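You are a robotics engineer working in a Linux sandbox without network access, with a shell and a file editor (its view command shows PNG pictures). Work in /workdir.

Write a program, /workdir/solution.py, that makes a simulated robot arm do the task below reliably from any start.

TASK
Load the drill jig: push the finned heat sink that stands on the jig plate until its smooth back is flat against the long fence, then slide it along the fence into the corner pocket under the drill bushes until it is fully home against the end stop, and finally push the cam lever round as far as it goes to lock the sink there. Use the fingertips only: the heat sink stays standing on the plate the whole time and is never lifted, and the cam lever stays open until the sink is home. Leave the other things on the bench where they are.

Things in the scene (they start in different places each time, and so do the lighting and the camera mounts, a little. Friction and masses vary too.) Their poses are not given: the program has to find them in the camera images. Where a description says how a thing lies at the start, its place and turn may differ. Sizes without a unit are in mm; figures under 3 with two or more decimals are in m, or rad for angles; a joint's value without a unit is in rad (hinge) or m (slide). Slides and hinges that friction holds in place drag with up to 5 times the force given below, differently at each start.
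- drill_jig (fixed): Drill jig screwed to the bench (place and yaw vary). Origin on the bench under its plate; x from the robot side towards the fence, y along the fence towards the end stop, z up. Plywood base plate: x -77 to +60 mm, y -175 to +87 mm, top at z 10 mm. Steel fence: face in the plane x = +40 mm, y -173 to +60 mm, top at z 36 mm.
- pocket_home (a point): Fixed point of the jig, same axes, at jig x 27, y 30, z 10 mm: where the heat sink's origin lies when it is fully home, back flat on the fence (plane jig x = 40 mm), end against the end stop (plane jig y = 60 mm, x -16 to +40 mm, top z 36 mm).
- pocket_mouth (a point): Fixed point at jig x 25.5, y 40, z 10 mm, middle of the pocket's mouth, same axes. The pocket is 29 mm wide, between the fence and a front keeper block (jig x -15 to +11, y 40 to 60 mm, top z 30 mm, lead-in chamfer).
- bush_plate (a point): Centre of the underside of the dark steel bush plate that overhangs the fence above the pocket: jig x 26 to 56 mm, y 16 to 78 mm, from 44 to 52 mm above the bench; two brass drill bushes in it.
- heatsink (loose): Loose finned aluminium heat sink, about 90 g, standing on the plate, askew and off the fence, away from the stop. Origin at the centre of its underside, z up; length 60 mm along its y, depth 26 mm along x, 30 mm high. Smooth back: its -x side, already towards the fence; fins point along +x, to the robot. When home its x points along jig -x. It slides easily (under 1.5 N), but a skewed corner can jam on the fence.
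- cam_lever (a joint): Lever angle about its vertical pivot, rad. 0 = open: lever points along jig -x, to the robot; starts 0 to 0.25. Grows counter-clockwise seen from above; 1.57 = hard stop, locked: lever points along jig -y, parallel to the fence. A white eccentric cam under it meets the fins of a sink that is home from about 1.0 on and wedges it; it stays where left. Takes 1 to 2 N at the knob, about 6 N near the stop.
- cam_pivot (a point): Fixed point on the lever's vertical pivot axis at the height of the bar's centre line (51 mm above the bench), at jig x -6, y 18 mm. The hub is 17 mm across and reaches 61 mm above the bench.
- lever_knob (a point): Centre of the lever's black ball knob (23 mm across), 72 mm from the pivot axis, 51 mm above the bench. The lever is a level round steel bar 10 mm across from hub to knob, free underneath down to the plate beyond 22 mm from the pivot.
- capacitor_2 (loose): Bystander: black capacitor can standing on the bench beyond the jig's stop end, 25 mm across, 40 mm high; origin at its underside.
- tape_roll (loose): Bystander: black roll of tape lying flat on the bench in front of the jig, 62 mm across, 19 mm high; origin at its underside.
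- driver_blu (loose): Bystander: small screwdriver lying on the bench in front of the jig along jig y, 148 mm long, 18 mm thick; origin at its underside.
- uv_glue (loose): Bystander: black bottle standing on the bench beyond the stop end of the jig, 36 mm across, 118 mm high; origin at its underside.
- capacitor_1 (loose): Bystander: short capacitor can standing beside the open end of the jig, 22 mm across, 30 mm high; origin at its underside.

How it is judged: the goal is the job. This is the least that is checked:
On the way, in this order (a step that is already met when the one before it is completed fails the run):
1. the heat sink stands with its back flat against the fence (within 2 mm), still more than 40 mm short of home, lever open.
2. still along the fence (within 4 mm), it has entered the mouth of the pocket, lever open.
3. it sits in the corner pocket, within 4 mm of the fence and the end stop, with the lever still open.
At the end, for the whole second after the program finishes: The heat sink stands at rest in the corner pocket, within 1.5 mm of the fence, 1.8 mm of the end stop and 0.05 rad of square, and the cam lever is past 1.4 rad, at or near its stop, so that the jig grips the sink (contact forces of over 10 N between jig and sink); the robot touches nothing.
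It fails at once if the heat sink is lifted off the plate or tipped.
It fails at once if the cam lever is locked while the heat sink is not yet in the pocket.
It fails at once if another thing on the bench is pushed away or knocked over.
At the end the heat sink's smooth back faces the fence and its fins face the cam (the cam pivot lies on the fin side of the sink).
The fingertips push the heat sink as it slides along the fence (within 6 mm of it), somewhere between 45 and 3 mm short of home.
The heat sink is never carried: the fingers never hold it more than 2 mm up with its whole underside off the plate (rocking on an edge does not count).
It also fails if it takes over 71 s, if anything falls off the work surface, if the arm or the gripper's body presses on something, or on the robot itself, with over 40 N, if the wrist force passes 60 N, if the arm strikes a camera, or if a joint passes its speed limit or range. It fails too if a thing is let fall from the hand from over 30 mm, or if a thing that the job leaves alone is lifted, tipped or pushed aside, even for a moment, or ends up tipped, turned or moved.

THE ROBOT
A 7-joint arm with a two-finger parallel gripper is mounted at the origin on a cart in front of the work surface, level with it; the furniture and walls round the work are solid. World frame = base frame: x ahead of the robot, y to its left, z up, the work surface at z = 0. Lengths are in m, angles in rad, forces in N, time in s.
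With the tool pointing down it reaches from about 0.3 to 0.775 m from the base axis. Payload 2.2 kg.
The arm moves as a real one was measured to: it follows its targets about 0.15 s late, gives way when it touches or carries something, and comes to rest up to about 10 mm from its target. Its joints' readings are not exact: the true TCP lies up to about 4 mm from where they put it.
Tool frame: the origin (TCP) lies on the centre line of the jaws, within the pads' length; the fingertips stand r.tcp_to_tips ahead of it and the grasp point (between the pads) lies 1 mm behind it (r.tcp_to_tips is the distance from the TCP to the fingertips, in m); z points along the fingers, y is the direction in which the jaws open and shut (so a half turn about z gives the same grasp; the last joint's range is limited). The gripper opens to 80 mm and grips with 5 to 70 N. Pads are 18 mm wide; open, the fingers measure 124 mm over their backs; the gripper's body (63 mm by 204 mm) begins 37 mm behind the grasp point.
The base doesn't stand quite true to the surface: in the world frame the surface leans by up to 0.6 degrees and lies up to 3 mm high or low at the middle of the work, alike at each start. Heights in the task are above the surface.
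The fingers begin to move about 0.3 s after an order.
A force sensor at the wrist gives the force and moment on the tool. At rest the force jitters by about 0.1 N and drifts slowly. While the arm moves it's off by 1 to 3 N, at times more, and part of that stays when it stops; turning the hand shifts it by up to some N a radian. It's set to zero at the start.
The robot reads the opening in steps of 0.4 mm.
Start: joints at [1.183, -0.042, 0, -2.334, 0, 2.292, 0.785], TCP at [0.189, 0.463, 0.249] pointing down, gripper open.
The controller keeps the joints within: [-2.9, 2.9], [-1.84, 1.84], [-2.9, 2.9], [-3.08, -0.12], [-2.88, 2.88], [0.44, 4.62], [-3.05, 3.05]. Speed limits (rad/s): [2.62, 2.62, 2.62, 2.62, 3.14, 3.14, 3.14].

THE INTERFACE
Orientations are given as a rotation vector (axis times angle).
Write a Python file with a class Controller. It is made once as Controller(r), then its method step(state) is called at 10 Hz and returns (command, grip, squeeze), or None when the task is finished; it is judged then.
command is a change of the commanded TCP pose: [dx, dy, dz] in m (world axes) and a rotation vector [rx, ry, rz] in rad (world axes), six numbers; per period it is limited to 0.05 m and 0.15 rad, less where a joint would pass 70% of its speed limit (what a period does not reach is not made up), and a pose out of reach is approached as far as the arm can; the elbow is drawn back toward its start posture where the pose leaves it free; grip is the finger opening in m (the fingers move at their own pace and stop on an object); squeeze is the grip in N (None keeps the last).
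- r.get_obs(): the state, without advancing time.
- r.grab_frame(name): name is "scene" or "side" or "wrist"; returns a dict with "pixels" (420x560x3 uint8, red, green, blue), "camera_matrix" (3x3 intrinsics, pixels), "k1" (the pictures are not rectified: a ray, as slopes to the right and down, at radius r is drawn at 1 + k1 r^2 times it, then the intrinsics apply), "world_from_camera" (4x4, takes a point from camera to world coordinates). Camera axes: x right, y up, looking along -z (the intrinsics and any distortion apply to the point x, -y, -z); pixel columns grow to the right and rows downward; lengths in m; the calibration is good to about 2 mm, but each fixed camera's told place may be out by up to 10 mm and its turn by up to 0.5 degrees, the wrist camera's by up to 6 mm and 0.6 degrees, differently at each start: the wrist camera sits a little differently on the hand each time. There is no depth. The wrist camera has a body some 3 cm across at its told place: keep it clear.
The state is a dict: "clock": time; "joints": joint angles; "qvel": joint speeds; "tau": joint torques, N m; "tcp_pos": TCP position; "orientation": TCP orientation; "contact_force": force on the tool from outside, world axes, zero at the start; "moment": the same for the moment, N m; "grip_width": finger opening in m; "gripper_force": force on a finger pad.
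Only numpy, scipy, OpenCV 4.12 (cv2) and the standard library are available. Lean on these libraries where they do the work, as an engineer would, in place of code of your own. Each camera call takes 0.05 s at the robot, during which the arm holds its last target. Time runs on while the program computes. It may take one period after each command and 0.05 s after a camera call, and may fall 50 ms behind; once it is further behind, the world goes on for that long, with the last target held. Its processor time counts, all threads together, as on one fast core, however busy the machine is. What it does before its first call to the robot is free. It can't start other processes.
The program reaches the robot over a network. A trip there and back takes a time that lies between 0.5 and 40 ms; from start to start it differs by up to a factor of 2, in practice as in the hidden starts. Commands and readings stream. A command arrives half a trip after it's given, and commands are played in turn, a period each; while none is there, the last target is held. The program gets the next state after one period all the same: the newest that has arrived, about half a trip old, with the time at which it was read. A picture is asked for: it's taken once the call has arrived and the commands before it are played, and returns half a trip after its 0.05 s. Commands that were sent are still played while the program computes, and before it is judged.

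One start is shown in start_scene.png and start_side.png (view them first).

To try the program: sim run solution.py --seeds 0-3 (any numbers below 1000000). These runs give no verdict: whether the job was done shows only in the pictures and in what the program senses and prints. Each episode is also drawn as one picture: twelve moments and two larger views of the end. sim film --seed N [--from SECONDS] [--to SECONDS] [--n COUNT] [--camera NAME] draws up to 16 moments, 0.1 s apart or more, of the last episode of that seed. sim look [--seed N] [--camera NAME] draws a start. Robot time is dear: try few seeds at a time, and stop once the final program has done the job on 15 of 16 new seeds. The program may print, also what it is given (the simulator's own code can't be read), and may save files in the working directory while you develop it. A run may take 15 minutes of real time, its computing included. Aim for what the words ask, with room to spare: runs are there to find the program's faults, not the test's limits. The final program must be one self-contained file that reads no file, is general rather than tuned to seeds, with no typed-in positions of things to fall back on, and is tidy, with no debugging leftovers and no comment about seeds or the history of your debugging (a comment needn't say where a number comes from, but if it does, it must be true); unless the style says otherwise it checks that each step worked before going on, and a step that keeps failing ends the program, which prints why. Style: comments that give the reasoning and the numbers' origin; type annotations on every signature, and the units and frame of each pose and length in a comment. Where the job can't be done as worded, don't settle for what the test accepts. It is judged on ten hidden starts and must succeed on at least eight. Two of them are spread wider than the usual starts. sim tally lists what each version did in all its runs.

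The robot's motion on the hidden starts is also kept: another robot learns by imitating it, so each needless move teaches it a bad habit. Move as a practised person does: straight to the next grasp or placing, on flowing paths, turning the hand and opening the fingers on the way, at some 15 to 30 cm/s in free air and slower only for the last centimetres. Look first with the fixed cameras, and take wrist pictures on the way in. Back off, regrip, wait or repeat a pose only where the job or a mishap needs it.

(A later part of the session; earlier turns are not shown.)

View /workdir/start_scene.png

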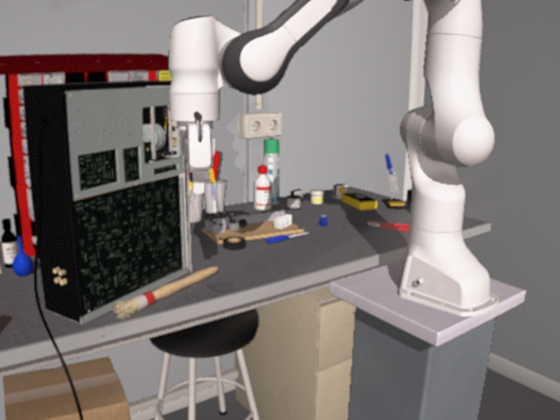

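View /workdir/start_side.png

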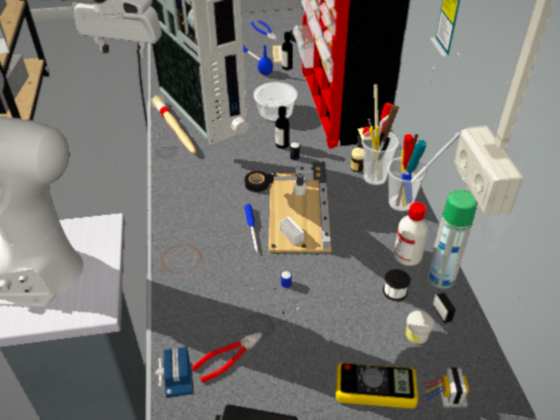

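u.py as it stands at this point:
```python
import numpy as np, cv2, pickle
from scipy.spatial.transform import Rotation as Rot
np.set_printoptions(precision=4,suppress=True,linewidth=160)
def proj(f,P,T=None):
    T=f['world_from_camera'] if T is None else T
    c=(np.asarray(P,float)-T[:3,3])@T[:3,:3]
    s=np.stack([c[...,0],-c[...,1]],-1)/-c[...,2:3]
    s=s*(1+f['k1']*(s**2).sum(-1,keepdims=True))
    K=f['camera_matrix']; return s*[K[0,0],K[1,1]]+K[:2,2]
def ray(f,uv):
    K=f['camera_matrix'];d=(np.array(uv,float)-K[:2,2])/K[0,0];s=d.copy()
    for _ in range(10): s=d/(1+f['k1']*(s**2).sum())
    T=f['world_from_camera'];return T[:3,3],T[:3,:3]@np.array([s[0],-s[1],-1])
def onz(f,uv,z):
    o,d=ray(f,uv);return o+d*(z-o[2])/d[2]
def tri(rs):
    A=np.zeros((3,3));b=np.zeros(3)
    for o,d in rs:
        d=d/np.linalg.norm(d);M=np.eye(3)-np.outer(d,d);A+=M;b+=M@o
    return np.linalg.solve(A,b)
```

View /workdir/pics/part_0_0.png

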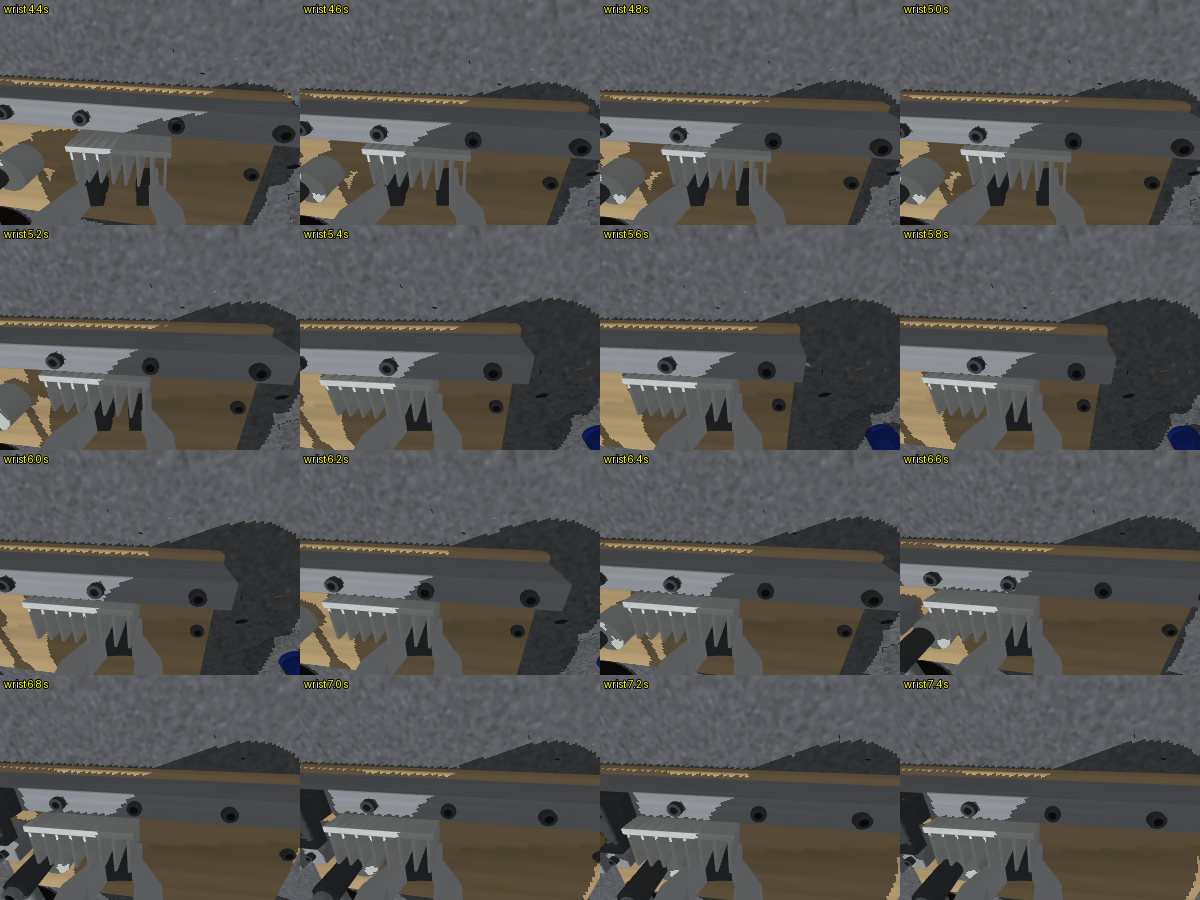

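```bash
cd /workdir; cat > idn.py <<'E'
from u import *
DH=[(0,.333,0),(0,0,-np.pi/2),(0,.316,np.pi/2),(.0825,0,np.pi/2),(-.0825,.384,-np.pi/2),(0,0,np.pi/2),(.088,0,np.pi/2)]
def fk(q):
    T=np.eye(4);O=[];Z=[]
    for (a,d,al),t in zip(DH,q):
        ca,sa,c,s=np.cos(al),np.sin(al),np.cos(t),np.sin(t)
        T=T@np.array([[c,-s,0,a],[s*ca,c*ca,-sa,-d*sa],[s*sa,c*sa,ca,d*ca],[0,0,0,1]]);O.append(T[:3,3]);Z.append(T[:3,2])
    p=T[:3,3]+T[:3,2]*.2104;R=T[:3,:3]@Rot.from_euler('z',-np.pi/4).as_matrix()
    return p,R,np.vstack([np.cross(Z,p-np.array(O)).T,np.array(Z).T])
def ik(p,R,q):
    q=q.copy()
    for _ in range(4):
        a,B,J=fk(q);q+=np.linalg.pinv(J)@np.r_[p-a,Rot.from_matrix(R@B.T).as_rotvec()]
    return q
def load(n):
    if n[0]=='e':
        log=pickle.load(open(f'd/{n}.pkl','rb'))[0];sts=[l[0] for l in log];P=np.array([l[1] for l in log]);Rs=Rot.from_rotvec([l[2] for l in log])
    else:
        log=pickle.load(open(f'd/{n}.pkl','rb'))[0];sts=[l['st'] for l in log]
        if 'sent' in log[0]: P=np.array([l['sent'][0] for l in log]);Rs=Rot.from_rotvec([l['sent'][1] for l in log])
        else:
          Rs=Rot.from_euler('xz',[[np.pi+min(.008*(i+1),.12),l['goal'][3]] for i,l in enumerate(log)]);P=np.array([l['goal'][:3]-l['off'] for l in log])-Rs.apply([0,0,.008])
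    t=np.array([s['clock'] for s in sts]);lag=lambda c:np.mean([np.stack([np.interp(t-d,t,x) for x in c.T],1) for d in(.2,.275,.35)],0)
    Pl=lag(P);Rl=Rot.from_matrix(lag(Rs.as_matrix().reshape(-1,9)).reshape(-1,3,3)).as_matrix()
    q=np.array([s['joints'] for s in sts]);qd=np.array([s['qvel'] for s in sts]);F=np.array([s['contact_force'] for s in sts])
    qc=np.array([ik(p,R,x) for p,R,x in zip(Pl,Rl,q)])
    return t,q,qd,qc,F,sts,Pl,Rl
if __name__=='__main__':
  im=np.full((7*190,1900,3),255,'u1');x0=0
  for n in('e2','r5'):
    t,q,qd,qc,F,sts,_,_=load(n);print(fk(q[30])[0]-sts[30]['tcp_pos'],q[[0,30,60,-1]])
    for i in range(7):
        y=95+190*i;cv2.line(im,(0,y),(1900,y),(200,200,200))
        for v,c in(((qc-q)[:,i]*3000,(0,0,255)),(np.tanh(qd[:,i]/.1)*60,(255,0,0)),(np.linalg.norm(F,axis=1)*4,(0,180,0))):
            cv2.polylines(im,[np.c_[x0+t*85,y-v].astype('i4')],False,c,1,cv2.LINE_AA)
    x0+=800
  cv2.imwrite('m.png',im)
E
python3 idn.py
```

View /workdir/m.png

```text
[0.     0.     0.0008] [[ 1.1829 -0.0426  0.0001 -2.3373  0.      2.2923  0.7854]
 [ 0.4777  0.0835 -0.4391 -2.4488  0.0444  2.5185  0.3328]
 [ 0.1298  0.3359 -0.1344 -2.3869  0.0896  2.7015  0.2654]
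 [ 0.2396  0.3515 -0.0175 -2.2835  0.0362  2.6516  0.5177]]
[-0.     -0.0001  0.0008] [[ 1.1829 -0.0426  0.0001 -2.3373 -0.      2.2922  0.7854]
 [ 0.2993  0.2403 -0.3893 -2.4464  0.4206  2.6256  0.5401]
 [-0.1534  0.5112 -0.0283 -2.2596  0.3548  2.7457  0.6496]
 [-0.2378  0.2948  0.1567 -2.3563 -0.027   2.5349 -0.4582]]
```

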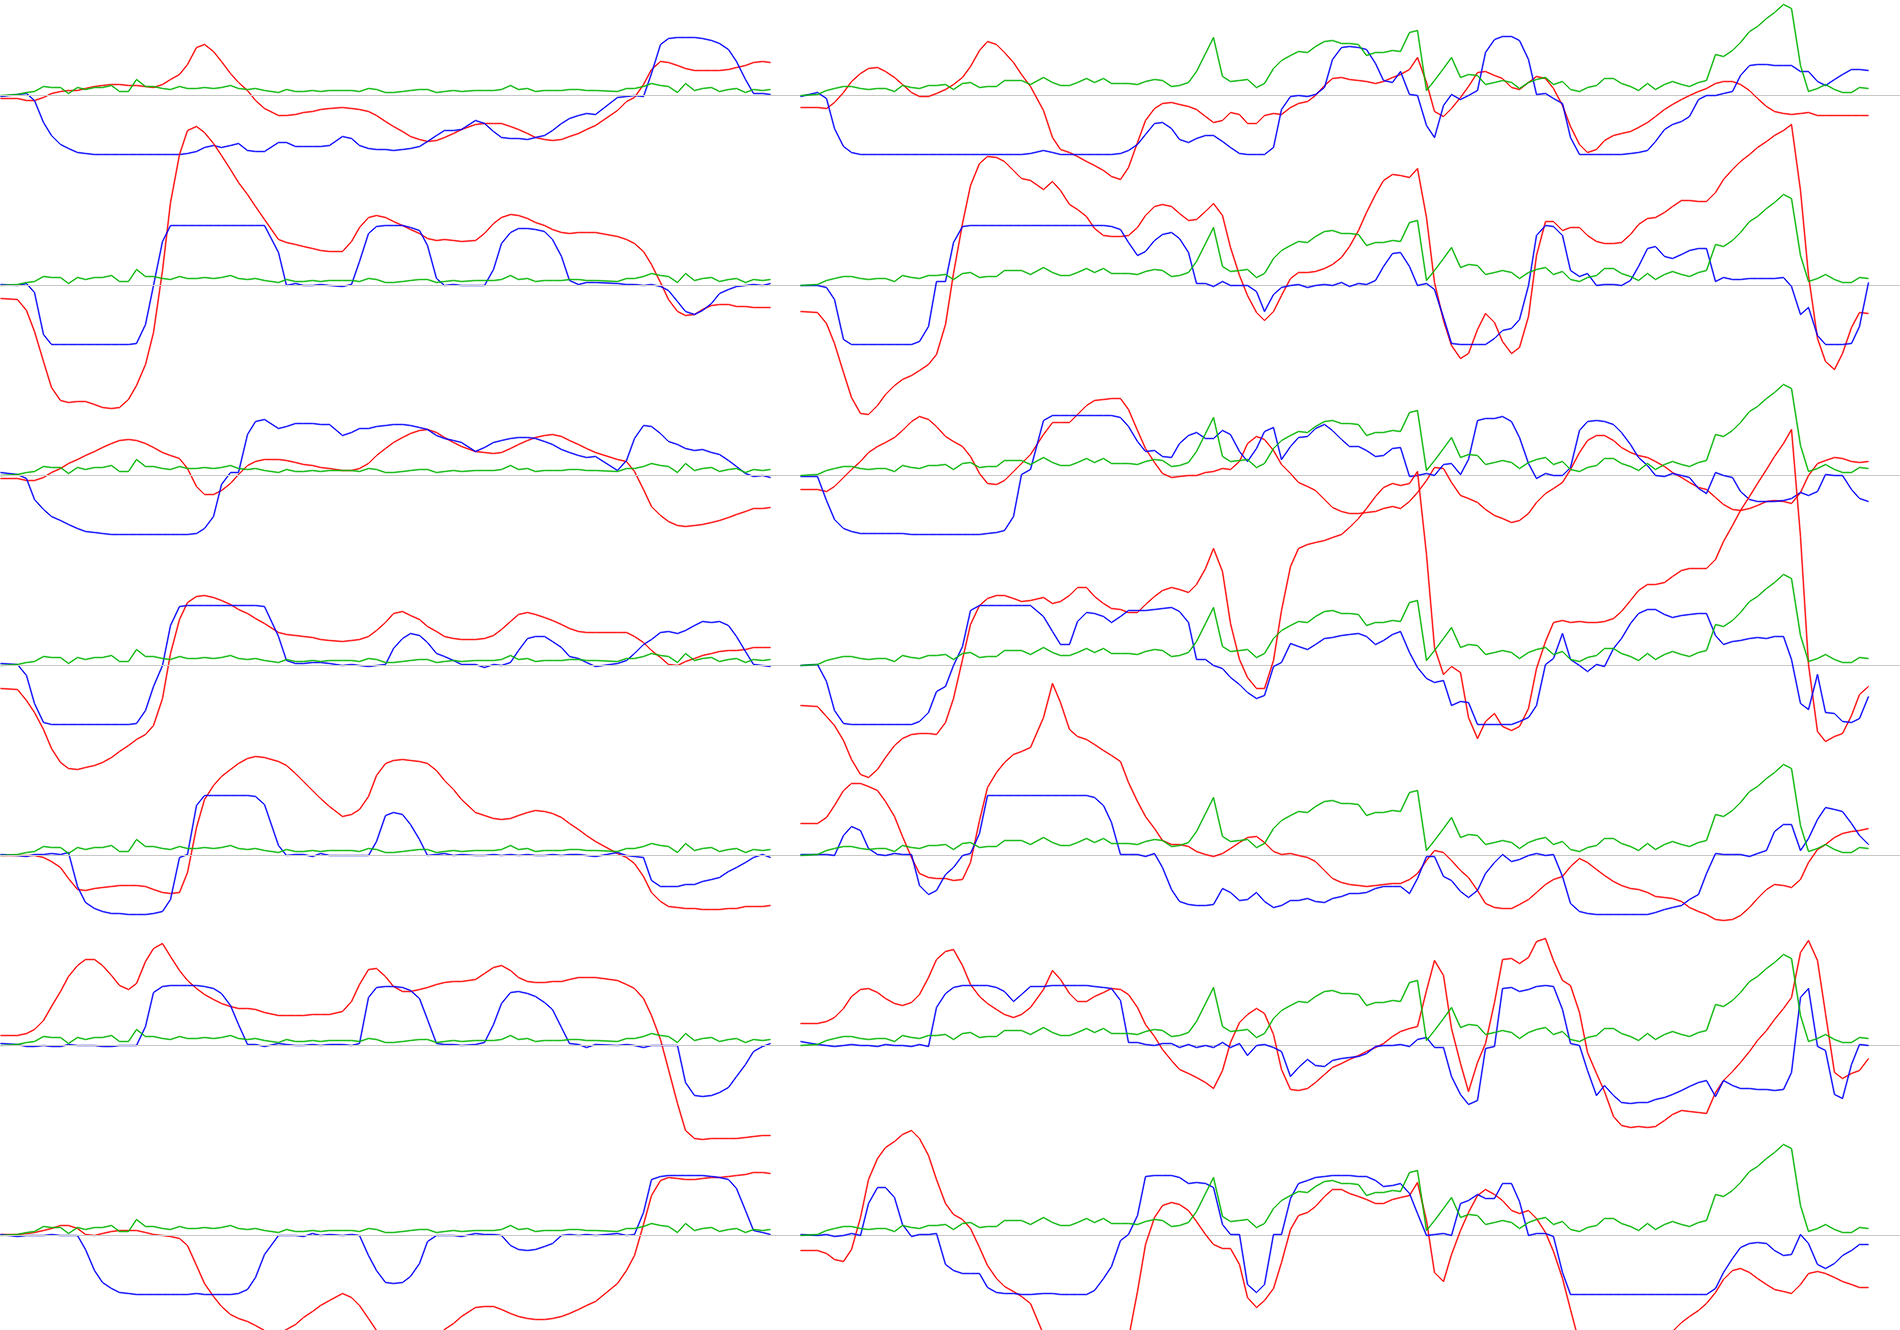

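```bash
cd /workdir; cat > idn2.py <<'E'
from idn import *
from scipy.optimize import least_squares
D=[load(n) for n in('e2','e3','e4','r5')]
rows=[]
for t,q,qd,qc,F,sts,Pl,Rl in D:
    s=np.zeros(7)
    for k in range(3,len(t)):
        p,R,J=fk(q[k]);mv=np.abs(qd[k])>.012;s=np.where(mv,np.sign(qd[k]),s)
        r=np.r_[sts[k]['tcp_pos']-Pl[k],(Rot.from_rotvec(sts[k]['orientation'])*Rot.from_matrix(Rl[k]).inv()).as_rotvec()]
        if np.linalg.norm(F[k])<4.5 and mv[1] and mv[3]: rows.append((J,s.copy(),mv,r,qd[k]))
J,s,mv,r,qd=map(np.array,zip(*rows));print(len(J))
Kq=np.diag([40,30,50,25,35,25,10.]);Kx=np.diag([750,750,750,15,15,15.])
C=J@np.linalg.inv(J.transpose(0,2,1)@Kx@J+Kq)
W=np.array([1,1,1,.15,.15,.15])*1e3
for name,B in(('hyb',C),('joint',J)):
  for extra in(0,1):
    def m(x):
        o=-(B@(x[:7]*s+extra*x[7:14]*qd)[...,None])[...,0]+x[14]*(J@qd[...,None])[...,0]
        return o
    f=least_squares(lambda x:((m(x)-r)*W).ravel(),np.zeros(15),loss='soft_l1')
    print(name,f.x,'\n  rms',np.sqrt(((m(f.x)-r)**2).mean(0))*1e3,'raw',np.sqrt((r**2).mean(0))*1e3)
E
python3 idn2.py
```

```text
192
hyb [-0.5221  2.0711 -0.674   1.0768  0.8883  1.023   0.4065  0.      0.      0.      0.      0.      0.      0.      0.0072] 
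  rms [2.493  1.7143 2.4611 8.6553 7.8931 9.2702] raw [ 6.0102  2.9021  4.5899 13.177  17.5435 14.9913]
hyb [ 0.3149  1.2183 -0.2722  0.943   0.7229  0.7455  0.3322 -0.2892  2.972   1.4663  1.8057  1.8767  2.4137  0.7106  0.0192] 
  rms [ 2.2445  1.6675  1.958   5.2977  7.1891 10.3102] raw [ 6.0102  2.9021  4.5899 13.177  17.5435 14.9913]
joint [-0.0044  0.0153 -0.0028  0.0098  0.0108  0.0156  0.014   0.0144  0.      0.      0.      0.      0.      0.     -0.0042] 
  rms [ 3.8029  2.1484  3.4598 11.5593 13.5724  8.1738] raw [ 6.0102  2.9021  4.5899 13.177  17.5435 14.9913]
joint [-0.0004  0.0071 -0.0017  0.0072  0.0118  0.0152  0.0155 -0.046   0.0269 -0.0229 -0.0011  0.0053  0.0223 -0.0081 -0.0209] 
  rms [ 3.0117  1.4767  2.2234 10.0247 10.0352 11.9567] raw [ 6.0102  2.9021  4.5899 13.177  17.5435 14.9913]
```

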